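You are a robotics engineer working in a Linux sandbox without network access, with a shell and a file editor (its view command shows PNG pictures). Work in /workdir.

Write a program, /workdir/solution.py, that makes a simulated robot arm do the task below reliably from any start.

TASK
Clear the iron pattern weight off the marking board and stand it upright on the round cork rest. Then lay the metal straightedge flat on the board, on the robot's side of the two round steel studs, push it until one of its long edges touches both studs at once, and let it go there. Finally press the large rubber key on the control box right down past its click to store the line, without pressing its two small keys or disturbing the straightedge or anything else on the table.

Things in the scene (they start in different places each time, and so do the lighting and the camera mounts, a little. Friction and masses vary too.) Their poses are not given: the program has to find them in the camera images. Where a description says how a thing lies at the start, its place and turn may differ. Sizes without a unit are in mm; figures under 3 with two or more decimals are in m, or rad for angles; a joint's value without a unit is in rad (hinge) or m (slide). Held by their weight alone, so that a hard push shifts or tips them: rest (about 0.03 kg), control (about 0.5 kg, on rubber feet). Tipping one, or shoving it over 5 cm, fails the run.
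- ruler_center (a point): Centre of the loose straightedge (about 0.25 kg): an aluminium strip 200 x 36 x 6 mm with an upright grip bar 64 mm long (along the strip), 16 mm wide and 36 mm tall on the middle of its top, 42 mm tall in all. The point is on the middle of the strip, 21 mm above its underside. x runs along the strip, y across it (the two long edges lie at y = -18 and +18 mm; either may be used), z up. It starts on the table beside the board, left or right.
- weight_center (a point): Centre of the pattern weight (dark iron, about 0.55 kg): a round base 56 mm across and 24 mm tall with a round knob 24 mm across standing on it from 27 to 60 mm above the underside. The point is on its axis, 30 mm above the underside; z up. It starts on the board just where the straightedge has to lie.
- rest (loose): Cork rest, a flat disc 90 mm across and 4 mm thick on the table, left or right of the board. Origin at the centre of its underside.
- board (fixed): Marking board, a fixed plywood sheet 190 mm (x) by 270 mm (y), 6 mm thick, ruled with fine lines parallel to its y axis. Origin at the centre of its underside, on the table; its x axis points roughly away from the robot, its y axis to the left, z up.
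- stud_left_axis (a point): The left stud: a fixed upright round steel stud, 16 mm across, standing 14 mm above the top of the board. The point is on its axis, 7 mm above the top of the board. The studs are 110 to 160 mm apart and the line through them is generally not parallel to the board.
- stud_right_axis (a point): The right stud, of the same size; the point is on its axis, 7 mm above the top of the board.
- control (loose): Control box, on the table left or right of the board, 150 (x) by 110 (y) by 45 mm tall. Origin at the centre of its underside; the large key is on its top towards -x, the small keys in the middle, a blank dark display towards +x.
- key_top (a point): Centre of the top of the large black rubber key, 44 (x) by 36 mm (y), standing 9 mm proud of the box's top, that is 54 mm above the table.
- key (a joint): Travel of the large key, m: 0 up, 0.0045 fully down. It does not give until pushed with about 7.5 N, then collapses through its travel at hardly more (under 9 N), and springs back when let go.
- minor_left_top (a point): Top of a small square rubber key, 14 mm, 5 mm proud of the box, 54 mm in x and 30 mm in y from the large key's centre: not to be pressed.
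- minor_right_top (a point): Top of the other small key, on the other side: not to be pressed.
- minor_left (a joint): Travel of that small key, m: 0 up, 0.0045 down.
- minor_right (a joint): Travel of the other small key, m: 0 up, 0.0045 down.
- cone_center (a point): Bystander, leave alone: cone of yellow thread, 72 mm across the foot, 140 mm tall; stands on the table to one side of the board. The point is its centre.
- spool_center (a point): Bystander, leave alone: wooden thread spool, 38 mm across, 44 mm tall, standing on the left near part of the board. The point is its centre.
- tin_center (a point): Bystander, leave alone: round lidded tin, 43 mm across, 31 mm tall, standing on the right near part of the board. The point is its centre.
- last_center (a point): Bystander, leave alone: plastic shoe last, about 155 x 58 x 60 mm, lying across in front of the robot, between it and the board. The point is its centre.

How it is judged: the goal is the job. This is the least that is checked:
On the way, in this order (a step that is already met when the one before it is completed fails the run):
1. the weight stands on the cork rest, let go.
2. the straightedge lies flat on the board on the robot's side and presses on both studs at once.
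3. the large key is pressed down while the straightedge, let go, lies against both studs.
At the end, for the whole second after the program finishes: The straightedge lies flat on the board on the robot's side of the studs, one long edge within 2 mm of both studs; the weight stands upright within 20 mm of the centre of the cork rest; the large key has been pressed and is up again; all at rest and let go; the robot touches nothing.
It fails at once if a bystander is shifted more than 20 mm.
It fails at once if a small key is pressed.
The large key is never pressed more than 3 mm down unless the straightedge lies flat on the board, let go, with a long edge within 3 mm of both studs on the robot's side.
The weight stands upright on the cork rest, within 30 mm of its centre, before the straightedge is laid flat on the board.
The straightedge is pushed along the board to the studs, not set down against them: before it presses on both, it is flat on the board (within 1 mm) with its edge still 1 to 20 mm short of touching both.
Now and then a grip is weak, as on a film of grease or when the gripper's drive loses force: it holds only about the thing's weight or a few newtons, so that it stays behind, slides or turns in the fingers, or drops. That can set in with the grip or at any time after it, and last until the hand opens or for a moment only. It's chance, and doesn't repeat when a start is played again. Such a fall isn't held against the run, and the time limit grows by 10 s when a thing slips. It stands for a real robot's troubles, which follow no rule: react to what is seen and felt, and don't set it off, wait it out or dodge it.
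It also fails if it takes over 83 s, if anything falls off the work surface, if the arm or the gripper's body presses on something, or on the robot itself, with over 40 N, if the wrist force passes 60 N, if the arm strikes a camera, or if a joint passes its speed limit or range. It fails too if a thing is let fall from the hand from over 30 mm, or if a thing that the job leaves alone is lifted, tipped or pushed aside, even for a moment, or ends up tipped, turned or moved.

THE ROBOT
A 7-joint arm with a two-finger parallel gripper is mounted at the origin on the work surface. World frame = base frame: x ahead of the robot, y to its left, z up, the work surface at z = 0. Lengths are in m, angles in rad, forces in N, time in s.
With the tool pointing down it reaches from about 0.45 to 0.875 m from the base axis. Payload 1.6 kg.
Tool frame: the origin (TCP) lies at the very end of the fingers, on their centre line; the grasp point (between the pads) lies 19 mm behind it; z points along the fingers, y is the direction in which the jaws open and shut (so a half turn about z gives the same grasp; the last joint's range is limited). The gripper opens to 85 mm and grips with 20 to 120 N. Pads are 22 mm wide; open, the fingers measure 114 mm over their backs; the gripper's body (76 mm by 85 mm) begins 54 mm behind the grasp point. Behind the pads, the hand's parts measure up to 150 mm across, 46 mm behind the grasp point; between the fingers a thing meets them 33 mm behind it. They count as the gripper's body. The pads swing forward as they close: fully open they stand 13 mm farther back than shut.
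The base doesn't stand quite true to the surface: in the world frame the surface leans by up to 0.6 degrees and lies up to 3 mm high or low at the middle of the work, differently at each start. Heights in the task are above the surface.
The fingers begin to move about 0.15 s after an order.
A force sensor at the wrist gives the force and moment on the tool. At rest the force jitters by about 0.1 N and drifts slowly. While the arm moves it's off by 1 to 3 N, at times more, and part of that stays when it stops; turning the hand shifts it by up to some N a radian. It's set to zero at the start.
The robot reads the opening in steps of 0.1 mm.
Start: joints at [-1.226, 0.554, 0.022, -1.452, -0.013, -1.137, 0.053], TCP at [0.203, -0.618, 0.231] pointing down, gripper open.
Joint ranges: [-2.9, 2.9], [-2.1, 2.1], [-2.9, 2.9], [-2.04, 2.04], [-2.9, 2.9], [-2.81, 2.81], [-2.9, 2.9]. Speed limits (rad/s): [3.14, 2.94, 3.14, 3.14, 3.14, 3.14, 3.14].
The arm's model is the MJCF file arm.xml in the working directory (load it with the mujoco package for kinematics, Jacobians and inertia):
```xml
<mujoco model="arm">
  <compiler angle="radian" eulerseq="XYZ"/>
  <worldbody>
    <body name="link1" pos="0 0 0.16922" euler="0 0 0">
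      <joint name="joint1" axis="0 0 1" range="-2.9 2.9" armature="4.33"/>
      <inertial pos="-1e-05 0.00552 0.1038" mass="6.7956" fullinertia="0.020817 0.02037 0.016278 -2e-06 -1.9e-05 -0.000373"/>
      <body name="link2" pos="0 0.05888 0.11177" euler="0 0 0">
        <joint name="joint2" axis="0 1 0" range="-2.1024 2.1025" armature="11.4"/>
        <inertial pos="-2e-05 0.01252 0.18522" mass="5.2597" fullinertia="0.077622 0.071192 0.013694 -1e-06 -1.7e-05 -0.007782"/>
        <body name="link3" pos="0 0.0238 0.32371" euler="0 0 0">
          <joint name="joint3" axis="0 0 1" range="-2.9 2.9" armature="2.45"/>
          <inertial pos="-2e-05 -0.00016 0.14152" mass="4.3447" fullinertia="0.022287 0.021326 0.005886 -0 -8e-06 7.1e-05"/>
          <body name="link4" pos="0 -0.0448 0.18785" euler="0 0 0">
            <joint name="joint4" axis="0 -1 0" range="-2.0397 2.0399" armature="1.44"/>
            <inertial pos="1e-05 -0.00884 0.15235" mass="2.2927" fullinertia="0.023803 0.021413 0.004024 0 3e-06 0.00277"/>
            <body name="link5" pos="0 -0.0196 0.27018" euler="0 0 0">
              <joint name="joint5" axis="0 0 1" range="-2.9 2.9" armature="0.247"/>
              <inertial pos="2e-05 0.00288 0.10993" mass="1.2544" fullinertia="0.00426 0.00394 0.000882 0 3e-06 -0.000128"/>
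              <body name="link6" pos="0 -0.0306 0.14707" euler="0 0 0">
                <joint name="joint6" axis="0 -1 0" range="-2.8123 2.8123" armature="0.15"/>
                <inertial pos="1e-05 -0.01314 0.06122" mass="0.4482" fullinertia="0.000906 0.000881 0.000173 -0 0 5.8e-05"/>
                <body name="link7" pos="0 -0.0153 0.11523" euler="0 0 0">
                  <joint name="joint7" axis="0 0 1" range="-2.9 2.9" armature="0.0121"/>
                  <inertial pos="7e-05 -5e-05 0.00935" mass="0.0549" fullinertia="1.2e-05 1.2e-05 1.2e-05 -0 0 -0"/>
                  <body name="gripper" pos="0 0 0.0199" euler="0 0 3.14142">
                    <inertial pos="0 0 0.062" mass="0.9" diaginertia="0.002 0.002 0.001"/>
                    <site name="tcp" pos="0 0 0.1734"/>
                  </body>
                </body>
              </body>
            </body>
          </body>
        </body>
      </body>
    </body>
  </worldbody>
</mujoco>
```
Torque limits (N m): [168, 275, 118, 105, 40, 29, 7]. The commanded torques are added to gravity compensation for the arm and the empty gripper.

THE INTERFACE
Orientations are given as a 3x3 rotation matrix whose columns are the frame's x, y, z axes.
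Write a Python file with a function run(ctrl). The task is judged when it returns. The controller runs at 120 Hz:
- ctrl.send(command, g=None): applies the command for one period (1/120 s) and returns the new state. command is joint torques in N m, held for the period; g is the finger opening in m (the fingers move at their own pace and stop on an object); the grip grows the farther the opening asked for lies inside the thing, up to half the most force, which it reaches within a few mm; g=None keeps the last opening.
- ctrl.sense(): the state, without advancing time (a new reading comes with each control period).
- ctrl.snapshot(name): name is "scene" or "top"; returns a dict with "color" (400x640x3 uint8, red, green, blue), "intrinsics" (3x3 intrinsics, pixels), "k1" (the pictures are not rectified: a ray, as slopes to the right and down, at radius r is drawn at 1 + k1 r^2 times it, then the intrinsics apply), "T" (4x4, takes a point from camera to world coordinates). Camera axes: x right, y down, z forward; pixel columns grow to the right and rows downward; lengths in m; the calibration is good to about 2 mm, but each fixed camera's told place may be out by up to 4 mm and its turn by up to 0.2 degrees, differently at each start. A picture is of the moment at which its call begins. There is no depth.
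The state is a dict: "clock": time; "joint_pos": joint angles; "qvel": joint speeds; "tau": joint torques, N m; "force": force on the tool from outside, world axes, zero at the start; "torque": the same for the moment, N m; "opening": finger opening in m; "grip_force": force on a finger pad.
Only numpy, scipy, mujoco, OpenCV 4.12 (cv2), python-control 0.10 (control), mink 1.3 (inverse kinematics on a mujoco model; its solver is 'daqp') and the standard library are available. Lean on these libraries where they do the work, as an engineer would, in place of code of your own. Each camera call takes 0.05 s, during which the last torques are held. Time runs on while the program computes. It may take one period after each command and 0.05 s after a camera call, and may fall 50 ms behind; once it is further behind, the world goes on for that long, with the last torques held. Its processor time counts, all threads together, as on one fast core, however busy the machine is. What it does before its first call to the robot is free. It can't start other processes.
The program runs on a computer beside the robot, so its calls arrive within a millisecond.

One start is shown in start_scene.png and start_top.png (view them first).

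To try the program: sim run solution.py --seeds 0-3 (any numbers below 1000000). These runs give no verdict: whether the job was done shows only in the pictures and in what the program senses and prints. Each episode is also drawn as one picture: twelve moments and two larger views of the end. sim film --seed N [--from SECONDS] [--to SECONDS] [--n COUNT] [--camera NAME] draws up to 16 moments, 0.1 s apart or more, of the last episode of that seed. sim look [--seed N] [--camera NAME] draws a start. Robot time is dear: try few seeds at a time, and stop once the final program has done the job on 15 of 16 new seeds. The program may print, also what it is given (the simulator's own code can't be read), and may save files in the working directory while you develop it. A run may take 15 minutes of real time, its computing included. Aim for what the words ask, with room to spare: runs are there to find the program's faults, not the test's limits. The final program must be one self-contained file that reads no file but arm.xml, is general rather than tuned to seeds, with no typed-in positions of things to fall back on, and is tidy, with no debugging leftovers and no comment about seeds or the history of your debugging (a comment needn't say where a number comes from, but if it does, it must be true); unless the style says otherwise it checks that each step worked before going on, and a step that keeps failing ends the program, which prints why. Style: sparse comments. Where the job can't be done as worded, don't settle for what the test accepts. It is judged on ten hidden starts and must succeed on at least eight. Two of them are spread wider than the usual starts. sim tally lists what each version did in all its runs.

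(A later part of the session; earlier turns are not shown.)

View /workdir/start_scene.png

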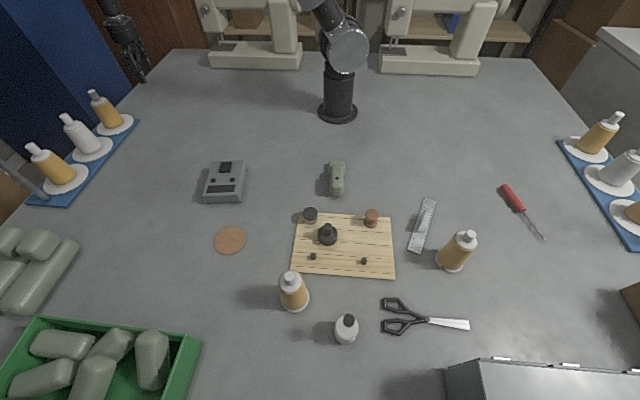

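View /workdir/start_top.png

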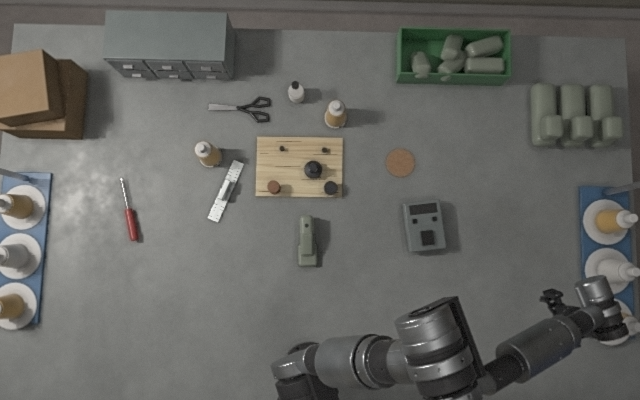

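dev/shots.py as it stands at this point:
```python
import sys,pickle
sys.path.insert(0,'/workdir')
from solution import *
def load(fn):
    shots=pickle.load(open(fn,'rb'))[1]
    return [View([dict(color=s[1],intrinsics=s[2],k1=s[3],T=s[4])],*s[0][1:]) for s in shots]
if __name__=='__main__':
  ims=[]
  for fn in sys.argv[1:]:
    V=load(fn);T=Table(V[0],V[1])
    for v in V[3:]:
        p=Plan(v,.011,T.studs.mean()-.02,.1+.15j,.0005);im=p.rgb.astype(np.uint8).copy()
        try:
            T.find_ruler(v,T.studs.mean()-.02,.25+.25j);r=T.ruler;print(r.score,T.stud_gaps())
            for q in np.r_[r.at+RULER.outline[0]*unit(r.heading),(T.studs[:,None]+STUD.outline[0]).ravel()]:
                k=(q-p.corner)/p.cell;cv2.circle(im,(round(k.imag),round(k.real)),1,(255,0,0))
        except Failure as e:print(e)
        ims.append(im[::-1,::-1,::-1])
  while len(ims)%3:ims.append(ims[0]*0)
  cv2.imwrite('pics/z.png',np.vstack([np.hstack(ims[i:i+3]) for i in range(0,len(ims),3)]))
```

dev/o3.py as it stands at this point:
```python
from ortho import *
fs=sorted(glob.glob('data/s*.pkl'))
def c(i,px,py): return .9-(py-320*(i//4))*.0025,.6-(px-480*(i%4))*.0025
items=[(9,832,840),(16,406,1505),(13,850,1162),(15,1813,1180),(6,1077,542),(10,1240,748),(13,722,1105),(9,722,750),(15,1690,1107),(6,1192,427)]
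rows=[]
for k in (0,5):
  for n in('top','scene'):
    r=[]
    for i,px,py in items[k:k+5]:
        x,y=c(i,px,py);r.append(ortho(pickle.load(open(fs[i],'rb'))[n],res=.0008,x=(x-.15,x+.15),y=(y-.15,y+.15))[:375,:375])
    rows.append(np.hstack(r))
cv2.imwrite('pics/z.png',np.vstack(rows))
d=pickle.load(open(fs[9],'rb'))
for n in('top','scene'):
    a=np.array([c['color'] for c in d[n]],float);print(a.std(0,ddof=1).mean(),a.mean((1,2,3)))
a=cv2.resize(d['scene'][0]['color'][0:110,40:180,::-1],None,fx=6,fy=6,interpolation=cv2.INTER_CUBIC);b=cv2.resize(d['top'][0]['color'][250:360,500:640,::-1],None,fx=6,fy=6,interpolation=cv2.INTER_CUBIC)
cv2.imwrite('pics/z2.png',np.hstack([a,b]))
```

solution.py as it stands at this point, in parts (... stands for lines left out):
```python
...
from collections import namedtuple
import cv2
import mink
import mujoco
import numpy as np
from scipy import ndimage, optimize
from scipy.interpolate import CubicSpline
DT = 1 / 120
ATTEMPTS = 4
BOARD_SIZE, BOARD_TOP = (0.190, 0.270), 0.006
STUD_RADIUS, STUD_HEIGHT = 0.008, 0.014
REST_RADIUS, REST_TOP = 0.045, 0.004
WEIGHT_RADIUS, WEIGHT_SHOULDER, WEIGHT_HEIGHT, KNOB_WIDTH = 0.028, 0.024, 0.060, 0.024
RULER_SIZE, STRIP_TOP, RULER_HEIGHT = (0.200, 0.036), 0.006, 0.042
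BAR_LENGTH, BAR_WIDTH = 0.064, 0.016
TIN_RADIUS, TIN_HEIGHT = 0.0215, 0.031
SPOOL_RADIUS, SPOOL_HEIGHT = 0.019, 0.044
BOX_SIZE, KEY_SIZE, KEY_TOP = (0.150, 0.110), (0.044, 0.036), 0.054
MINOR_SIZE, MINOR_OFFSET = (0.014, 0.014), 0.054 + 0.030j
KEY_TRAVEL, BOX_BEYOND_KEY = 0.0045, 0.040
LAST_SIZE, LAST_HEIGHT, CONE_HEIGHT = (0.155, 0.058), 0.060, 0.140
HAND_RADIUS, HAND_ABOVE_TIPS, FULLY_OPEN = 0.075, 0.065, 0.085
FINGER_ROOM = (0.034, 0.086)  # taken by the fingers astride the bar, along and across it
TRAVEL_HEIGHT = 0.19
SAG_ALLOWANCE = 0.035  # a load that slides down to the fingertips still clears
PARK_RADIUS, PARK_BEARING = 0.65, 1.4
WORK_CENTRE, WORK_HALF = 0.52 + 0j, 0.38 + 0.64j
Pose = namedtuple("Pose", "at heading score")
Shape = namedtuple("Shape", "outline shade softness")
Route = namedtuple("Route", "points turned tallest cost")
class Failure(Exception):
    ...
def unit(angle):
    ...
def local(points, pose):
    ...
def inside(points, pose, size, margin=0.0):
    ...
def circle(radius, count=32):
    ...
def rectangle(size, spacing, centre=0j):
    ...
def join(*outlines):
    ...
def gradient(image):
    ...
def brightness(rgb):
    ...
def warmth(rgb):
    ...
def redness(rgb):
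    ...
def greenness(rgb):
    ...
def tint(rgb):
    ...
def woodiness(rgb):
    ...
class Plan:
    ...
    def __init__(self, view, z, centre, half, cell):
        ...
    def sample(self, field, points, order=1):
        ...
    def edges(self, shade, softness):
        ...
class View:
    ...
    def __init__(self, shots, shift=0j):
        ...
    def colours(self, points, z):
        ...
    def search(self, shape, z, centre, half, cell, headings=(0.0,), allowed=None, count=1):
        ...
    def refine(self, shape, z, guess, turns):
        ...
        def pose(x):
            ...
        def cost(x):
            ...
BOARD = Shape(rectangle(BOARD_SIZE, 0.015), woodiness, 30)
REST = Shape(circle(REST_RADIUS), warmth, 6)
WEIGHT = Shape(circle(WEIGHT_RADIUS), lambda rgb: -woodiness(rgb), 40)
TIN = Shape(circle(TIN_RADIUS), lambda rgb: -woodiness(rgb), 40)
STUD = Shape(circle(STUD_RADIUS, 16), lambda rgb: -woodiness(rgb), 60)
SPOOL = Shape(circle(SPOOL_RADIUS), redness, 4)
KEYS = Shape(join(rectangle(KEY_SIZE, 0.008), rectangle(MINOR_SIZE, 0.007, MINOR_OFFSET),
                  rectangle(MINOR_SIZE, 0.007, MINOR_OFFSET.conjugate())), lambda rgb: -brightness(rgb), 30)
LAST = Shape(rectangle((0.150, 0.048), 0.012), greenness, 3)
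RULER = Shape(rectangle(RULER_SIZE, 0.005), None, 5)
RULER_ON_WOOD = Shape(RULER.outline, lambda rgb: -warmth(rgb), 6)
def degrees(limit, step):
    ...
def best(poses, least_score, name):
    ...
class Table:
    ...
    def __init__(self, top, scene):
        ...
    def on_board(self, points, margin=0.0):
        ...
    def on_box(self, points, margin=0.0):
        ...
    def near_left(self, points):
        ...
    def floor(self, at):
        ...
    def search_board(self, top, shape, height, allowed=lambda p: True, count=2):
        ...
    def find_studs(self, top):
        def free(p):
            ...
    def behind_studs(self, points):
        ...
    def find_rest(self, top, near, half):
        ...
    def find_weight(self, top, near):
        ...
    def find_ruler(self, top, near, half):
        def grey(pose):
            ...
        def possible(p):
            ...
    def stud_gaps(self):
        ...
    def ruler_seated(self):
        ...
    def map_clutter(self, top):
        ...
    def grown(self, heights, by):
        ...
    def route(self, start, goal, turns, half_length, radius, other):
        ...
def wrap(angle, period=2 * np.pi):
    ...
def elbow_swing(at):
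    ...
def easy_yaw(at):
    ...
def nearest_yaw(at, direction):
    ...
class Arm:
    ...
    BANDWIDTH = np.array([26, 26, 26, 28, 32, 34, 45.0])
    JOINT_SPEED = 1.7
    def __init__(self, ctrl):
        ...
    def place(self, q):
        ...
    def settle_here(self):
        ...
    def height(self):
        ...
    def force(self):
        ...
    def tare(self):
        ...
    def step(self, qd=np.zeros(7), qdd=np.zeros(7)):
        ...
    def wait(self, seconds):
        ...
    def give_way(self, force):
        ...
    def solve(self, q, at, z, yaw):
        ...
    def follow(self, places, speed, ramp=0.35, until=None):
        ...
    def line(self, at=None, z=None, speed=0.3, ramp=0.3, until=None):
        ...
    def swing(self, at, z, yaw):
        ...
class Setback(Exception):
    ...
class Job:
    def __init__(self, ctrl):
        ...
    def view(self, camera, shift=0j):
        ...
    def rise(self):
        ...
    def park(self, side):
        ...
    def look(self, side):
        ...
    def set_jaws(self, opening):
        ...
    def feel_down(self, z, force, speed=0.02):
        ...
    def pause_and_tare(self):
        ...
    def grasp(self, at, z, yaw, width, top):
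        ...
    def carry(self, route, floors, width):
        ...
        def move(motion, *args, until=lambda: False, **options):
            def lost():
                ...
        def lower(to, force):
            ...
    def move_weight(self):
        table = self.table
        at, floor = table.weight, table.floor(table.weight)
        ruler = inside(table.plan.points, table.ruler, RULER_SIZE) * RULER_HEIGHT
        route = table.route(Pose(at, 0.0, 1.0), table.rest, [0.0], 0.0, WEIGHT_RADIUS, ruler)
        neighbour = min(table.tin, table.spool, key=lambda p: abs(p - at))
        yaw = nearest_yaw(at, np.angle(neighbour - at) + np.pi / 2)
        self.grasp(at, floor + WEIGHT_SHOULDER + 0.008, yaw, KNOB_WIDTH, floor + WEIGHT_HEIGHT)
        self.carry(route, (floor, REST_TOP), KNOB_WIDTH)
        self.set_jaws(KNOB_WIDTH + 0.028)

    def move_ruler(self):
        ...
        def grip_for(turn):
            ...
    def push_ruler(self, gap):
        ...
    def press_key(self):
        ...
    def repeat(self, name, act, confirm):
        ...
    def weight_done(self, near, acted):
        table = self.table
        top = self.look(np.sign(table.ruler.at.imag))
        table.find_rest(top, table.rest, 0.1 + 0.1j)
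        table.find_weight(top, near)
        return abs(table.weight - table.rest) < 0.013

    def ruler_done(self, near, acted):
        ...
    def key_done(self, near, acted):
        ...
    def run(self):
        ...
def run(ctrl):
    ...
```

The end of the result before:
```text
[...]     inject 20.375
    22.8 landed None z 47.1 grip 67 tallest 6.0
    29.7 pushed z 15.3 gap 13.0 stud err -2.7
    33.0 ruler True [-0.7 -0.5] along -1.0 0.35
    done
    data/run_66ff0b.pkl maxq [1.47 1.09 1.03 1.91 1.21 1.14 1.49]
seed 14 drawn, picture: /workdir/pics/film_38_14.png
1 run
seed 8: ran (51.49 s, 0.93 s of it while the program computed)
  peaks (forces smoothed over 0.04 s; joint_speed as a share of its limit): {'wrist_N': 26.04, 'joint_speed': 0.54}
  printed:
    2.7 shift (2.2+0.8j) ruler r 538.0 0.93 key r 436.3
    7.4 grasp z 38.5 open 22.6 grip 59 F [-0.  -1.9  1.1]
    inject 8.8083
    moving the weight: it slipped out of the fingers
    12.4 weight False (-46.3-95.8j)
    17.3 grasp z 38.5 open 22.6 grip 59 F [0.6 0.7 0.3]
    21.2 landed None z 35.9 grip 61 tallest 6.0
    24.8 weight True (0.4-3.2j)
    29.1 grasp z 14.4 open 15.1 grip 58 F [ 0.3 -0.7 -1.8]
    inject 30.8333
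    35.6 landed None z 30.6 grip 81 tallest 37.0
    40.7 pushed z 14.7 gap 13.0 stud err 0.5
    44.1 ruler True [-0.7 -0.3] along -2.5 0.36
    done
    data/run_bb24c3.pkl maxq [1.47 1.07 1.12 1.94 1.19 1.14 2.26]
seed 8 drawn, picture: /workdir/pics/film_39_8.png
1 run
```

```bash
cd /workdir; python - <<'E'
s=open('solution.py').read()
def rep(a,b):
    global s
    assert s.count(a)==1,a
    s=s.replace(a,b)
rep('''        ruler = inside(table.plan.points, table.ruler, RULER_SIZE) * RULER_HEIGHT
''','''        ruler = np.maximum(inside(table.plan.points, table.ruler, RULER_SIZE) * RULER_HEIGHT / 2,
                           inside(table.plan.points, table.ruler, (BAR_LENGTH, BAR_WIDTH)) * RULER_HEIGHT)
''')
rep('''        table.find_weight(top, near)
''','''        table.find_weight(top, near)
        table.find_ruler(top, table.ruler.at, 0.16 + 0.16j)
''')
open('solution.py','w').write(s)
E
cat > dev/ik.py <<'E'
import sys;sys.path.insert(0,'/workdir')
from solution import *
class C:
    def __init__(s):s.q=np.array([-1.226,0.554,0.022,-1.452,-0.013,-1.137,0.053]);s.a=None;s.vmax=0
    def sense(s):return dict(joint_pos=s.q,qvel=np.zeros(7),force=np.zeros(3))
    def send(s,t,g):s.vmax=max(s.vmax,abs(s.a.q-s.q).max()*120);s.q=s.a.q.copy();return s.sense()
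for r in(.37,.39,.40,.41,.43,.75,.82,.85):
  for az,dy in((-.8,1.9),(.8,-1.9)):
    c=C();a=c.a=Arm(c);at=r*unit(az);a.swing(at,.19,easy_yaw(at)+dy);a.line(z=.014)
    a.place(a.q);print(r,az,'err mm',round(abs(a.at-at)*1e3,2),round(a.z*1e3-14,2),'tilt',np.degrees(np.arccos(-a.data.site_xmat[0][8])).round(1),a.q.round(2),'vmax',round(c.vmax,2),'elbow z',a.data.xpos[4][2].round(2))
E
python dev/ik.py; python - <<'E'
import sys;sys.path.insert(0,'dev')
from shots import *
V=load('data/run_bb24c3.pkl')
cv2.imwrite('pics/z.png',np.hstack([Plan(v,0,WORK_CENTRE,WORK_HALF,.002).rgb.astype(np.uint8)[::-1,::-1,::-1] for v in (V[0],V[-1])]))
E
cat solution.py
```

View /workdir/pics/z.png

```text
0.37 -0.8 err mm 136.71 17.15 tilt 8.4 [ 0.19  1.77 -1.75 -2.    1.81 -1.73 -2.39] vmax 3.24 elbow z 0.22
0.37 0.8 err mm 24.76 43.26 tilt 59.9 [-1.86 -2.06  1.35 -2.   -2.33  2.7   2.86] vmax 2.03 elbow z 0.08
0.39 -0.8 err mm 78.75 -21.58 tilt 2.8 [ 0.    2.04 -1.92 -2.    1.84 -2.07 -2.39] vmax 2.1 elbow z 0.09
0.39 0.8 err mm 78.75 -21.58 tilt 2.8 [ 1.6   2.04 -1.92 -2.    1.84 -2.07  1.41] vmax 2.1 elbow z 0.09
0.4 -0.8 err mm 130.54 35.78 tilt 12.2 [ 0.07  0.84 -0.87 -2.    1.2  -0.62 -2.21] vmax 2.76 elbow z 0.65
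0.4 0.8 err mm 130.54 35.78 tilt 12.2 [ 1.67  0.84 -0.87 -2.    1.2  -0.62  1.59] vmax 2.76 elbow z 0.65
0.41 -0.8 err mm 0.0 0.0 tilt nan [-0.04  1.28 -1.25 -2.    1.42 -1.17 -2.25] vmax 1.21 elbow z 0.47
0.41 0.8 err mm 0.0 0.0 tilt 0.0 [ 1.56  1.28 -1.25 -2.    1.42 -1.17  1.55] vmax 1.25 elbow z 0.47
0.43 -0.8 err mm 0.0 0.0 tilt nan [-0.07  1.19 -1.15 -1.96  1.33 -1.06 -2.24] vmax 1.2 elbow z 0.51
0.43 0.8 err mm 0.0 0.0 tilt 0.0 [ 1.53  1.19 -1.15 -1.96  1.33 -1.06  1.56] vmax 1.24 elbow z 0.51
0.75 -0.8 err mm 0.0 0.0 tilt nan [-0.76  0.96  0.   -1.27 -0.   -0.92 -1.86] vmax 1.31 elbow z 0.58
0.75 0.8 err mm 0.0 0.0 tilt 0.0 [ 0.84  0.96  0.   -1.27 -0.   -0.92  1.94] vmax 0.96 elbow z 0.58
0.82 -0.8 err mm 0.0 0.0 tilt nan [-0.77  1.08  0.   -0.98 -0.   -1.08 -1.87] vmax 1.39 elbow z 0.52
0.82 0.8 err mm 0.0 0.0 tilt nan [ 0.83  1.08  0.   -0.98 -0.   -1.08  1.93] vmax 0.88 elbow z 0.52
0.85 -0.8 err mm 0.0 0.0 tilt nan [-0.77  1.15  0.   -0.83 -0.   -1.16 -1.87] vmax 1.44 elbow z 0.49
0.85 0.8 err mm 0.0 0.0 tilt nan [ 0.83  1.15  0.   -0.83 -0.   -1.16  1.93] vmax 0.83 elbow z 0.49
"""Clear the weight, lay the straightedge against the studs, press the key.

Points on the table are complex numbers x + iy; a heading is an angle about z.
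"""
from collections import namedtuple

import cv2
import mink
import mujoco
import numpy as np
from scipy import ndimage, optimize
from scipy.interpolate import CubicSpline

DT = 1 / 120
ATTEMPTS = 4

BOARD_SIZE, BOARD_TOP = (0.190, 0.270), 0.006
STUD_RADIUS, STUD_HEIGHT = 0.008, 0.014
REST_RADIUS, REST_TOP = 0.045, 0.004
WEIGHT_RADIUS, WEIGHT_SHOULDER, WEIGHT_HEIGHT, KNOB_WIDTH = 0.028, 0.024, 0.060, 0.024
RULER_SIZE, STRIP_TOP, RULER_HEIGHT = (0.200, 0.036), 0.006, 0.042
BAR_LENGTH, BAR_WIDTH = 0.064, 0.016
TIN_RADIUS, TIN_HEIGHT = 0.0215, 0.031
SPOOL_RADIUS, SPOOL_HEIGHT = 0.019, 0.044
BOX_SIZE, KEY_SIZE, KEY_TOP = (0.150, 0.110), (0.044, 0.036), 0.054
MINOR_SIZE, MINOR_OFFSET = (0.014, 0.014), 0.054 + 0.030j
KEY_TRAVEL, BOX_BEYOND_KEY = 0.0045, 0.040
LAST_SIZE, LAST_HEIGHT, CONE_HEIGHT = (0.155, 0.058), 0.060, 0.140

HAND_RADIUS, HAND_ABOVE_TIPS, FULLY_OPEN = 0.075, 0.065, 0.085
FINGER_ROOM = (0.034, 0.086)  # taken by the fingers astride the bar, along and across it
TRAVEL_HEIGHT = 0.19
SAG_ALLOWANCE = 0.035  # a load that slides down to the fingertips still clears
PARK_RADIUS, PARK_BEARING = 0.65, 1.4
WORK_CENTRE, WORK_HALF = 0.52 + 0j, 0.38 + 0.64j

Pose = namedtuple("Pose", "at heading score")
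Shape = namedtuple("Shape", "outline shade softness")
Route = namedtuple("Route", "points turned tallest cost")


class Failure(Exception):
    """A step that cannot be done."""


def unit(angle):
    return np.exp(1j * angle)


def local(points, pose):
    return (points - pose.at) * unit(-pose.heading)


def inside(points, pose, size, margin=0.0):
    p = local(points, pose)
    return (abs(p.real) < size[0] / 2 + margin) & (abs(p.imag) < size[1] / 2 + margin)


# ---------------------------------------------------------------- vision

def circle(radius, count=32):
    """An outline: points, and the outward normals there."""
    normals = unit(np.arange(count) * 2 * np.pi / count)
    return radius * normals, normals


def rectangle(size, spacing, centre=0j):
    points, normals = [], []
    for normal, depth, length in ((1, *size), (-1, *size), (1j, *size[::-1]), (-1j, *size[::-1])):
        count = max(1, round(length / spacing))
        along = ((np.arange(count) + 0.5) / count - 0.5) * length
        points.append(centre + normal * (depth / 2 + 1j * along))
        normals.append(np.full(count, normal, complex))
    return np.concatenate(points), np.concatenate(normals)


def join(*outlines):
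    return tuple(np.concatenate(part) for part in zip(*outlines))


def gradient(image):
    return (cv2.Sobel(image, cv2.CV_32F, 0, 1) + 1j * cv2.Sobel(image, cv2.CV_32F, 1, 0)) / 8


def brightness(rgb):
    return np.log(rgb.mean(-1) + 20)


def warmth(rgb):
    return (rgb[..., 0] - rgb[..., 2]) / (rgb.sum(-1) + 30)


def redness(rgb):
    return (rgb[..., 0] - rgb[..., 1]) / (rgb.sum(-1) + 30)


def greenness(rgb):
    return (2 * rgb[..., 1] - rgb[..., 0] - rgb[..., 2]) / (rgb.sum(-1) + 30)


def tint(rgb):
    return (rgb + 10) / (rgb.sum(-1, keepdims=True) + 30)


def woodiness(rgb):
    return 5 * warmth(rgb) + brightness(rgb)


class Plan:
    """A picture resampled on a horizontal plane; rows run along x and columns along y."""

    def __init__(self, view, z, centre, half, cell):
        self.cell, self.corner = cell, centre - half
        xs, ys = (np.arange(0, 2 * h, cell) for h in (half.real, half.imag))
        self.points = self.corner + xs[:, None] + 1j * ys
        self.rgb = view.colours(self.points, z)

    def sample(self, field, points, order=1):
        index = (points - self.corner) / self.cell
        return ndimage.map_coordinates(field, [index.real, index.imag], order=order, mode="nearest")

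    def edges(self, shade, softness):
        """Edge normals, of length under 1, that point towards falling shade."""
        if shade is None:
            doubled = (gradient(np.log(self.rgb + 20)) ** 2).mean(-1) / self.cell ** 2
            return doubled / (abs(doubled) + softness ** 2)
        g = -gradient(shade(self.rgb)) / self.cell
        return g / (abs(g) + softness)


class View:
    """The mean of a few pictures from one camera."""

    def __init__(self, shots, shift=0j):
        self.image = np.mean([s["color"] for s in shots], 0, dtype=np.float32)
        self.K, self.k1, self.T = (shots[0][k] for k in ("intrinsics", "k1", "T"))
        self.shift = shift

    def colours(self, points, z):
        points = points - self.shift
        rays = (np.stack([points.real, points.imag, np.full(points.shape, z)], -1) - self.T[:3, 3]) @ self.T[:3, :3]
        slopes = rays[..., :2] / rays[..., 2:]
        slopes *= 1 + self.k1 * (slopes ** 2).sum(-1, keepdims=True)
        pixels = (slopes @ self.K[:2, :2].T + self.K[:2, 2]).astype(np.float32)
        return cv2.remap(self.image, pixels, None, cv2.INTER_CUBIC, borderMode=cv2.BORDER_REPLICATE).clip(0, 255)

    def search(self, shape, z, centre, half, cell, headings=(0.0,), allowed=None, count=1):
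        """The best separate matches of the shape's outline to the edges at height z, best first."""
        plan = Plan(self, z, centre, half, cell)
        field = plan.edges(shape.shade, shape.softness)
        points, normals = shape.outline
        power = 2 if shape.shade is None else 1
        pad = int(abs(points).max() / cell) + 2
        real, imag = (np.pad(part, pad).astype(np.float32) for part in (field.real, field.imag))
        rows, cols = field.shape
        best = np.full(field.shape, -np.inf, np.float32)
        best_heading = np.zeros(field.shape)
        for heading in headings:
            score = np.zeros(field.shape, np.float32)
            for p, n in zip(points * unit(heading) / cell, (normals * unit(heading)) ** power / len(points)):
                i, j = pad + round(p.real), pad + round(p.imag)
                cv2.scaleAdd(real[i:i + rows, j:j + cols], n.real, score, score)
                cv2.scaleAdd(imag[i:i + rows, j:j + cols], n.imag, score, score)
            best_heading[score > best] = heading
            best = np.maximum(best, score)
        peaks = best == ndimage.maximum_filter(best, 7)
        if allowed is not None:
            peaks &= allowed(plan.points)
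        order = np.argsort(-best[peaks])[:count]
        found = zip(plan.points[peaks][order], best_heading[peaks][order], best[peaks][order])
        return sorted((self.refine(shape, z, Pose(*f), len(headings) > 1) for f in found), key=lambda p: -p.score)

    def refine(self, shape, z, guess, turns):
        points, normals = shape.outline
        reach = abs(points).max()
        plan = Plan(self, z, guess.at, (reach + 0.015) * (1 + 1j), 0.0015)
        field = plan.edges(shape.shade, 2 * shape.softness)
        power = 2 if shape.shade is None else 1

        def pose(x):
            return guess.at + complex(x[0], x[1]), guess.heading + (x[2] / reach if turns else 0)

        def cost(x):
            at, heading = pose(x)
            seen = plan.sample(field, at + points * unit(heading))
            return -np.mean((seen * np.conj(normals * unit(heading)) ** power).real)

        size = 3 if turns else 2
        simplex = np.vstack([np.zeros(size), 0.002 * np.eye(size)])
        fit = optimize.minimize(cost, simplex[0], method="Nelder-Mead",
                                options={"initial_simplex": simplex, "xatol": 1e-4, "fatol": 1e-3})
        return Pose(*pose(fit.x), -fit.fun)


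BOARD = Shape(rectangle(BOARD_SIZE, 0.015), woodiness, 30)
REST = Shape(circle(REST_RADIUS), warmth, 6)
WEIGHT = Shape(circle(WEIGHT_RADIUS), lambda rgb: -woodiness(rgb), 40)
TIN = Shape(circle(TIN_RADIUS), lambda rgb: -woodiness(rgb), 40)
STUD = Shape(circle(STUD_RADIUS, 16), lambda rgb: -woodiness(rgb), 60)
SPOOL = Shape(circle(SPOOL_RADIUS), redness, 4)
KEYS = Shape(join(rectangle(KEY_SIZE, 0.008), rectangle(MINOR_SIZE, 0.007, MINOR_OFFSET),
                  rectangle(MINOR_SIZE, 0.007, MINOR_OFFSET.conjugate())), lambda rgb: -brightness(rgb), 30)
LAST = Shape(rectangle((0.150, 0.048), 0.012), greenness, 3)
RULER = Shape(rectangle(RULER_SIZE, 0.005), None, 5)
RULER_ON_WOOD = Shape(RULER.outline, lambda rgb: -warmth(rgb), 6)


def degrees(limit, step):
    return np.radians(np.arange(-limit, limit, step))


def best(poses, least_score, name):
    if not poses or poses[0].score < least_score:
        raise Failure(f"cannot see the {name}")
    return poses[0]


class Table:
    """Where things are, as last seen."""

    def __init__(self, top, scene):
        board = best(top.search(BOARD, BOARD_TOP, WORK_CENTRE, WORK_HALF, 0.005, degrees(60, 2.5), count=2), 0.35, "board")
        other = best(scene.search(BOARD, BOARD_TOP, board.at, 0.2 + 0.2j, 0.003, board.heading + degrees(1.5, 1),
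                                  lambda p: abs(p - board.at) < 0.03), 0.3, "board")
        # The cameras' errors are independent and of like size, so the truth is taken to lie midway.
        self.shift = top.shift = (other.at - board.at) / 2
        self.board = board._replace(at=board.at + self.shift)
        self.grey = np.median(tint(Plan(top, 0, WORK_CENTRE, WORK_HALF, 0.01).rgb), (0, 1))

        self.find_rest(top, WORK_CENTRE, WORK_HALF)
        self.key = best(top.search(KEYS, KEY_TOP - 0.002, WORK_CENTRE, WORK_HALF, 0.004, degrees(180, 5), count=3),
                        0.42, "control box")
        self.weight = best(self.search_board(top, WEIGHT, WEIGHT_SHOULDER - 0.002), 0.35, "weight").at
        self.tin = best(self.search_board(top, TIN, TIN_HEIGHT, lambda p: abs(p - self.weight) > 0.04), 0.3, "tin").at
        self.spool = best(self.search_board(top, SPOOL, SPOOL_HEIGHT, self.near_left), 0.08, "spool").at
        self.find_studs(top)
        self.map_clutter(top)
        self.find_ruler(top, WORK_CENTRE, WORK_HALF)

    def on_board(self, points, margin=0.0):
        return inside(points, self.board, BOARD_SIZE, margin)

    def on_box(self, points, margin=0.0):
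        centre = self.key.at + BOX_BEYOND_KEY * unit(self.key.heading)
        return inside(points, self.key._replace(at=centre), BOX_SIZE, margin)

    def near_left(self, points):
        p = local(points, self.board)
        return (p.real < 0) & (p.imag > 0) & self.on_board(points, -0.012)

    def floor(self, at):
        return BOARD_TOP if self.on_board(at) else REST_TOP if abs(at - self.rest) < REST_RADIUS else 0.0

    def search_board(self, top, shape, height, allowed=lambda p: True, count=2):
        return top.search(shape, BOARD_TOP + height, self.board.at, 0.2 + 0.2j, 0.002,
                          allowed=lambda p: self.on_board(p) & allowed(p), count=count)

    def find_studs(self, top):
        def free(p):
            return (self.on_board(p, -0.010) & (abs(p - self.weight) > WEIGHT_RADIUS + 0.004)
                    & (abs(p - self.tin) > TIN_RADIUS + 0.008) & (abs(p - self.spool) > SPOOL_RADIUS + 0.008))

        found = self.search_board(top, STUD, STUD_HEIGHT - 0.004, free, count=5)
        pairs = [(a, b) for a in found for b in found
                 if 0.105 < abs(a.at - b.at) < 0.165 and ((a.at - b.at) * unit(-self.board.heading)).imag > 0.08]
        pair = max(pairs, key=lambda p: min(p[0].score, p[1].score), default=())
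        best(sorted(pair, key=lambda p: p.score), 0.2, "two studs")
        self.studs = np.array([p.at for p in pair])
        along = self.studs[0] - self.studs[1]
        self.towards_studs = -1j * along / abs(along)

    def behind_studs(self, points):
        """Distance from the studs' common tangent on the robot's side."""
        return ((self.studs.mean() - points) / self.towards_studs).real - STUD_RADIUS

    def find_rest(self, top, near, half):
        found = top.search(REST, REST_TOP, near, half, 0.003, allowed=lambda p: ~self.on_board(p), count=2)
        self.rest = best(found, 0.15, "cork rest").at

    def find_weight(self, top, near):
        found = top.search(WEIGHT, self.floor(near) + WEIGHT_SHOULDER - 0.002, near, 0.16 + 0.16j, 0.002, count=3,
                           allowed=lambda p: (abs(p - self.tin) > 0.03) & ~self.on_box(p))
        self.weight = best(found, 0.28, "weight standing upright").at

    def find_ruler(self, top, near, half):
        def grey(pose):
            points = pose.at + rectangle((0.18, 0.016), 0.01)[0][None] * unit(pose.heading)
            return np.mean(np.linalg.norm(tint(top.colours(points, STRIP_TOP)) - self.grey, axis=-1) < 0.045) > 0.85

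        def possible(p):
            return (self.plan.sample(taken, p, 0) < KEY_TOP) & (abs(p) > 0.35) & (abs(p) < 0.85)

        taken = self.grown(self.clutter, 0.020)
        found = top.search(RULER_ON_WOOD, BOARD_TOP + STRIP_TOP, self.board.at, 0.25 + 0.25j, 0.003,
                           degrees(90, 3), lambda p: self.on_board(p, -0.010), 3)
        found = [p for p in found if p.score > 0.15 and grey(p)]
        if found:
            self.ruler = found[0]
        else:
            found = top.search(RULER, STRIP_TOP - 0.001, near, half, 0.003, degrees(90, 3), possible, 16)
            self.ruler = best([p for p in found if grey(p)], 0.5, "straightedge lying flat")
< truncated lines 318-408 >
...  self.data = mujoco.MjData(self.model)
        self.config = mink.Configuration(self.model)
        self.tool_task = mink.FrameTask("tcp", "site", position_cost=10.0, orientation_cost=1.0)
        self.elbow_task = mink.PostureTask(self.model, cost=[0, 0, 0.02, 0, 0, 0, 0])
        self.limits = [mink.ConfigurationLimit(self.model)]
        self.ctrl = ctrl
        self.state = ctrl.sense()
        self.q = self.state["joint_pos"].copy()
        self.integral = np.zeros(7)
        self.forces = [self.state["force"]]
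        self.zero = np.zeros(3)
        self.jaws = None
        self.settle_here()

    def place(self, q):
        self.data.qpos[:] = q
        mujoco.mj_kinematics(self.model, self.data)
        (x, y, z), axes = self.data.site_xpos[0], self.data.site_xmat[0].reshape(3, 3)
        at = complex(x, y)
        about = easy_yaw(at) - q[6]
        return at, z, about + wrap(np.arctan2(axes[1, 1], axes[0, 1]) - about)

    def settle_here(self):
        self.at, self.z, self.yaw = self.place(self.q)

    @property
    def height(self):
        return self.place(self.state["joint_pos"])[1]

    @property
    def force(self):
        return np.mean(self.forces[-3:], 0) - self.zero

    def tare(self):
        self.zero = np.mean(self.forces[-8:], 0)

    def step(self, qd=np.zeros(7), qdd=np.zeros(7)):
        error = self.q - self.state["joint_pos"]
        w = self.BANDWIDTH
        self.integral = np.clip(self.integral + 6 * error * DT, -0.01, 0.01)
        self.data.qpos[:], self.data.qvel[:] = self.state["joint_pos"], qd
        self.data.qacc[:] = qdd + w * (w * (error + self.integral) + 1.6 * (qd - self.state["qvel"]))
        mujoco.mj_inverse(self.model, self.data)
        self.state = self.ctrl.send(self.data.qfrc_inverse.copy(), self.jaws)
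        self.forces = self.forces[-15:] + [self.state["force"]]

    def wait(self, seconds):
        for _ in range(round(seconds / DT)):
            self.step()

    def give_way(self, force):
        """One period of rising from any upward push beyond the given force, as the pads swing forward in closing."""
        excess = self.force[2] - force
        if excess > 0:
            self.z += 6e-6 * excess
            self.q = self.solve(self.q, self.at, self.z, self.yaw)
        self.step()

    def solve(self, q, at, z, yaw):
        c, s = np.cos(yaw), np.sin(yaw)
        axes = mink.SO3.from_matrix(np.array([[-s, c, 0], [c, s, 0], [0, 0, -1.0]]))
        self.tool_task.set_target(mink.SE3.from_rotation_and_translation(axes, np.array([at.real, at.imag, z])))
        self.elbow_task.set_target(np.full(7, elbow_swing(at)))
        self.config.update(q)
        for _ in range(3):
            velocity = mink.solve_ik(self.config, [self.tool_task, self.elbow_task], 1.0, "daqp", 1e-6, limits=self.limits)
            self.config.integrate_inplace(velocity, 1.0)
        return self.config.q

    def follow(self, places, speed, ramp=0.35, until=None):
        """Go through evenly spaced places. Stops early, and returns True, once until() holds."""
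        knots = [self.q]
        for place in places:
            knots.append(self.solve(knots[-1], *place))
            if len(knots) % 6 == 0:
                self.step()
        path = CubicSpline(np.linspace(0, 1, len(knots)), knots)
        track = np.array([(self.at, self.z)] + [p[:2] for p in places])
        longest = np.linalg.norm(np.diff(track, axis=0), axis=1).max()
        cruise = len(places) * max(longest / speed, abs(np.diff(knots, axis=0)).max() / self.JOINT_SPEED)
        window = np.hanning(round(ramp / DT) + 2)
        rates = np.convolve(np.ones(max(round(cruise / DT), 1)), window)
        rates /= rates.sum() * DT
        braking = DT / max(0.02, speed / 2.5)
        s, scale, stopped, previous = 0.0, 1.0, False, np.zeros(7)
        for rate in rates:
            stopped = stopped or bool(until and until())
            scale -= braking * stopped
            if scale <= 0:
                break
            qd = path(s, 1) * rate * scale
            self.q = path(s)
            self.step(qd, (qd - previous) / DT)
            s, previous = s + rate * scale * DT, qd
        self.q = path(s)
        self.settle_here()
        return stopped

    def line(self, at=None, z=None, speed=0.3, ramp=0.3, until=None):
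        at, z = self.at if at is None else at, self.z if z is None else z
        count = 3 + int(np.hypot(abs(at - self.at), z - self.z) / 0.025)
        steps = np.linspace([self.at, self.z], [at, z], count + 1)[1:]
        return self.follow([(a, h.real, self.yaw) for a, h in steps], speed, ramp, until)

    def swing(self, at, z, yaw):
        """Go round the base to a place."""
        steps = np.linspace([abs(self.at), np.angle(self.at), self.z, self.yaw], [abs(at), np.angle(at), z, yaw], 25)[1:]
        self.follow([(r * unit(a), h, y) for r, a, h, y in steps], 0.7, 0.5)


# ---------------------------------------------------------------- the job

class Setback(Exception):
    """A step that went wrong and is worth another try."""


class Job:
    def __init__(self, ctrl):
        self.ctrl, self.arm = ctrl, Arm(ctrl)
        self.park(np.sign(self.arm.at.imag))
        self.table = Table(self.view("top"), self.view("scene"))

    def view(self, camera, shift=0j):
        return View([self.ctrl.snapshot(camera) for _ in range(2)], shift)

    def rise(self):
        if self.arm.z < TRAVEL_HEIGHT - 0.005:
            self.arm.line(z=TRAVEL_HEIGHT, speed=0.4)

    def park(self, side):
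        """Move the arm out of the top camera's view of the work."""
        at = PARK_RADIUS * unit(side * PARK_BEARING)
        self.rise()
        self.arm.swing(at, TRAVEL_HEIGHT, easy_yaw(at))
        self.arm.wait(0.25)

    def look(self, side):
        self.park(side)
        return self.view("top", self.table.shift)

    def set_jaws(self, opening):
        arm = self.arm
        arm.jaws = opening
        arm.wait(0.25 + abs(arm.state["opening"] - opening) / 0.14)

    def feel_down(self, z, force, speed=0.02):
        """Lower the tool until it is pushed up with the given force; tells whether it was."""
        arm = self.arm
        return arm.line(z=z, speed=speed, ramp=0.1, until=lambda: arm.force[2] > force)

    def pause_and_tare(self):
        self.arm.wait(0.15)
        self.arm.tare()

    def grasp(self, at, z, yaw, width, top):
        """Grip a part whose top is at height top, with the fingertips at height z."""
        arm = self.arm
        self.rise()
        wide = arm.jaws = min(width + 0.028, FULLY_OPEN)
        arm.swing(at, TRAVEL_HEIGHT, yaw)
        arm.line(z=top + 0.008)
        self.pause_and_tare()
        if self.feel_down(z, 4, speed=0.035):
            arm.line(z=arm.height + 0.005, speed=0.05, ramp=0.1)
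            if arm.z > top - 0.010:
                raise Setback("the fingers landed on something")
        for _ in range(2):
            closing = np.arange(wide, width - 0.012, -0.06 * DT)
            for arm.jaws in np.pad(closing, (0, round(0.3 / DT)), "edge"):
                arm.give_way(8)
            if abs(arm.state["opening"] - width) < 0.004 and arm.state["grip_force"] > 30:
                return
            self.set_jaws(wide)
        raise Setback("no firm grip")

    def carry(self, route, floors, width):
        """Take the gripped thing along the route, from one floor height to another, and set it down."""
        arm = self.arm
        yaw, tips = arm.yaw, arm.z - floors[0]
        z, landing = route.tallest + SAG_ALLOWANCE + tips, floors[1] + tips

        def move(motion, *args, until=lambda: False, **options):
            def lost():
                return arm.state["opening"] < arm.jaws + 0.002 and arm.state["grip_force"] < 1

            stopped = motion(*args, until=lambda: lost() or until(), **options)
            if lost():
                raise Setback("it slipped out of the fingers")
            return stopped

        def lower(to, force):
            return move(arm.line, z=to, speed=0.022, ramp=0.1, until=lambda: arm.force[2] > force)

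        move(arm.line, z=z, speed=0.12, ramp=0.4)
        self.pause_and_tare()
        places = [(p, z, yaw + a) for p, a in zip(route.points[1:], route.turned[1:])]
        if move(arm.follow, places, 0.25, 0.6, until=lambda: np.hypot(*arm.force[:2]) > 14):
            passed = abs(route.points - arm.at).argmin()
            move(arm.line, at=route.points[max(passed - 2, 0)], speed=0.05)
            self.pause_and_tare()
            lower(tips - 0.010, 8)
            self.set_jaws(width + 0.020)
            raise Setback("it hung low and caught on something")
        self.pause_and_tare()
        if z > landing + SAG_ALLOWANCE + 0.005:
            move(arm.line, z=landing + SAG_ALLOWANCE, speed=0.06, until=lambda: arm.force[2] > 7)
        lower(landing - 0.012, 7)
        if arm.height > landing + 0.006:
            lower(landing - 0.012, 20)  # levels a load that has tilted in the fingers

    def move_weight(self):
        table = self.table
        at, floor = table.weight, table.floor(table.weight)
        ruler = np.maximum(inside(table.plan.points, table.ruler, RULER_SIZE) * RULER_HEIGHT / 2,
                           inside(table.plan.points, table.ruler, (BAR_LENGTH, BAR_WIDTH)) * RULER_HEIGHT)
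        route = table.route(Pose(at, 0.0, 1.0), table.rest, [0.0], 0.0, WEIGHT_RADIUS, ruler)
        neighbour = min(table.tin, table.spool, key=lambda p: abs(p - at))
        yaw = nearest_yaw(at, np.angle(neighbour - at) + np.pi / 2)
        self.grasp(at, floor + WEIGHT_SHOULDER + 0.008, yaw, KNOB_WIDTH, floor + WEIGHT_HEIGHT)
        self.carry(route, (floor, REST_TOP), KNOB_WIDTH)
        self.set_jaws(KNOB_WIDTH + 0.028)

    def move_ruler(self):
        table = self.table
        ruler, floor, points = table.ruler, table.floor(table.ruler.at), table.plan.points
        room = min(table.behind_studs(table.tin) - TIN_RADIUS, table.behind_studs(table.spool) - SPOOL_RADIUS)
        gap = np.clip((room - RULER_SIZE[1]) / 2, 0.008, 0.013)
        goal = table.studs.mean() - table.towards_studs * (STUD_RADIUS + gap + RULER_SIZE[1] / 2)
        weight = (abs(points - table.weight) < WEIGHT_RADIUS) * (REST_TOP + WEIGHT_HEIGHT)
        # With no room for a finger beside the bar, it is taken by its ends.
        by_ends = np.maximum(table.clutter, weight)[inside(points, ruler, FINGER_ROOM)].max() > BOARD_TOP + STUD_HEIGHT

        def grip_for(turn):
            """How far from mid-range the last joint gets, and the jaws' direction for which that is least."""
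            return min((max(abs(yaw - easy_yaw(ruler.at)), abs(yaw + turn - easy_yaw(goal))), yaw)
                       for yaw in ruler.heading + np.pi * (np.arange(-3, 3) + (0 if by_ends else 0.5)))

        forward = np.angle(table.towards_studs)
        turn = (forward + np.pi / 2 - ruler.heading) % np.pi
        turns = sorted((turn, turn - np.pi), key=grip_for)
        turns = turns[:1] + [t for t in turns[1:] if grip_for(t)[0] < 2.4]
        radius = RULER_SIZE[1] / 2
        route = table.route(ruler, goal, turns, RULER_SIZE[0] / 2 - radius / 2, radius, weight)
        width, tips = (BAR_LENGTH, STRIP_TOP + 0.003) if by_ends else (BAR_WIDTH, STRIP_TOP + 0.008)
        self.grasp(ruler.at, floor + tips, grip_for(route.turned[-1])[1], width, floor + RULER_HEIGHT)
        self.carry(route, (floor, BOARD_TOP), width)
        if by_ends:
            self.set_jaws(FULLY_OPEN)
            self.grasp(goal, BOARD_TOP + STRIP_TOP + 0.008, nearest_yaw(goal, forward), BAR_WIDTH, BOARD_TOP + RULER_HEIGHT)
        try:
            self.push_ruler(gap)
        finally:
            self.set_jaws(BAR_WIDTH + 0.020)

    def push_ruler(self, gap):
        """Push the foot of the bar with one pad, the jaws slack, so that the strip turns freely onto both studs."""
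        arm, forward = self.arm, self.table.towards_studs
        slack = 0.005
        self.set_jaws(BAR_WIDTH + 2 * slack)
        self.pause_and_tare()
        strip = BOARD_TOP + STRIP_TOP
        if not self.feel_down(strip - 0.009, 3, speed=0.010) or arm.height > strip + 0.008:
            raise Setback("the straightedge does not lie flat")
        arm.line(z=arm.height + 0.003, speed=0.03, ramp=0.1)
        self.pause_and_tare()
        start = arm.at
        stopped = arm.line(at=start + forward * (slack + gap + 0.014), speed=0.012, ramp=0.1,
                           until=lambda: -(complex(*arm.force[:2]) / forward).real > 6)
        arm.wait(0.4)
        arm.line(at=arm.at - forward * slack, speed=0.02, ramp=0.1)
        if not stopped:
            raise Setback("the straightedge did not meet the studs")

    def press_key(self):
        arm, key = self.arm, self.table.key
        arm.jaws = 0.0
        arm.swing(key.at, TRAVEL_HEIGHT, nearest_yaw(key.at, key.heading + np.pi / 2))
        arm.line(z=KEY_TOP + 0.014)
        self.pause_and_tare()
        if not self.feel_down(KEY_TOP - 0.010, 3, speed=0.012):
            raise Setback("the key was not felt")
        touch = arm.height
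        bottomed = self.feel_down(touch - KEY_TRAVEL - 0.005, 14, speed=0.008)
        arm.wait(0.3)
        travel = touch - arm.height
        arm.line(z=touch + 0.010, speed=0.04, ramp=0.15)
        if not bottomed or travel < KEY_TRAVEL - 0.001:
            raise Setback("the key did not go right down")

    def repeat(self, name, act, confirm):
        """Act until confirm(), told where the hand ended, finds the step done."""
        for _ in range(ATTEMPTS):
            try:
                act()
                acted = True
            except Setback as setback:
                print(f"{name}: {setback}")
                acted = False
            if confirm(self.arm.at, acted):
                return
        raise Failure(f"{name} failed {ATTEMPTS} times")

    def weight_done(self, near, acted):
        table = self.table
        top = self.look(np.sign(table.ruler.at.imag))
        table.find_rest(top, table.rest, 0.1 + 0.1j)
        table.find_weight(top, near)
        table.find_ruler(top, table.ruler.at, 0.16 + 0.16j)
        return abs(table.weight - table.rest) < 0.013

    def ruler_done(self, near, acted):
        table = self.table
        table.find_ruler(self.look(np.sign(table.key.at.imag)), near, 0.25 + 0.25j)
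        return acted and table.ruler_seated()

    def key_done(self, near, acted):
        self.rise()
        return acted

    def run(self):
        self.repeat("moving the weight", self.move_weight, self.weight_done)
        self.repeat("laying the straightedge", self.move_ruler, self.ruler_done)
        self.repeat("pressing the key", self.press_key, self.key_done)
        self.arm.wait(0.3)


def run(ctrl):
    try:
        Job(ctrl).run()
        print("done")
    except Failure as failure:
        print(f"stopped: {failure}")
/workdir/dev/ik.py:10: RuntimeWarning: invalid value encountered in arccos
  a.place(a.q);print(r,az,'err mm',round(abs(a.at-at)*1e3,2),round(a.z*1e3-14,2),'tilt',np.degrees(np.arccos(-a.data.site_xmat[0][8])).round(1),a.q.round(2),'vmax',round(c.vmax,2),'elbow z',a.data.xpos[4][2].round(2))
```

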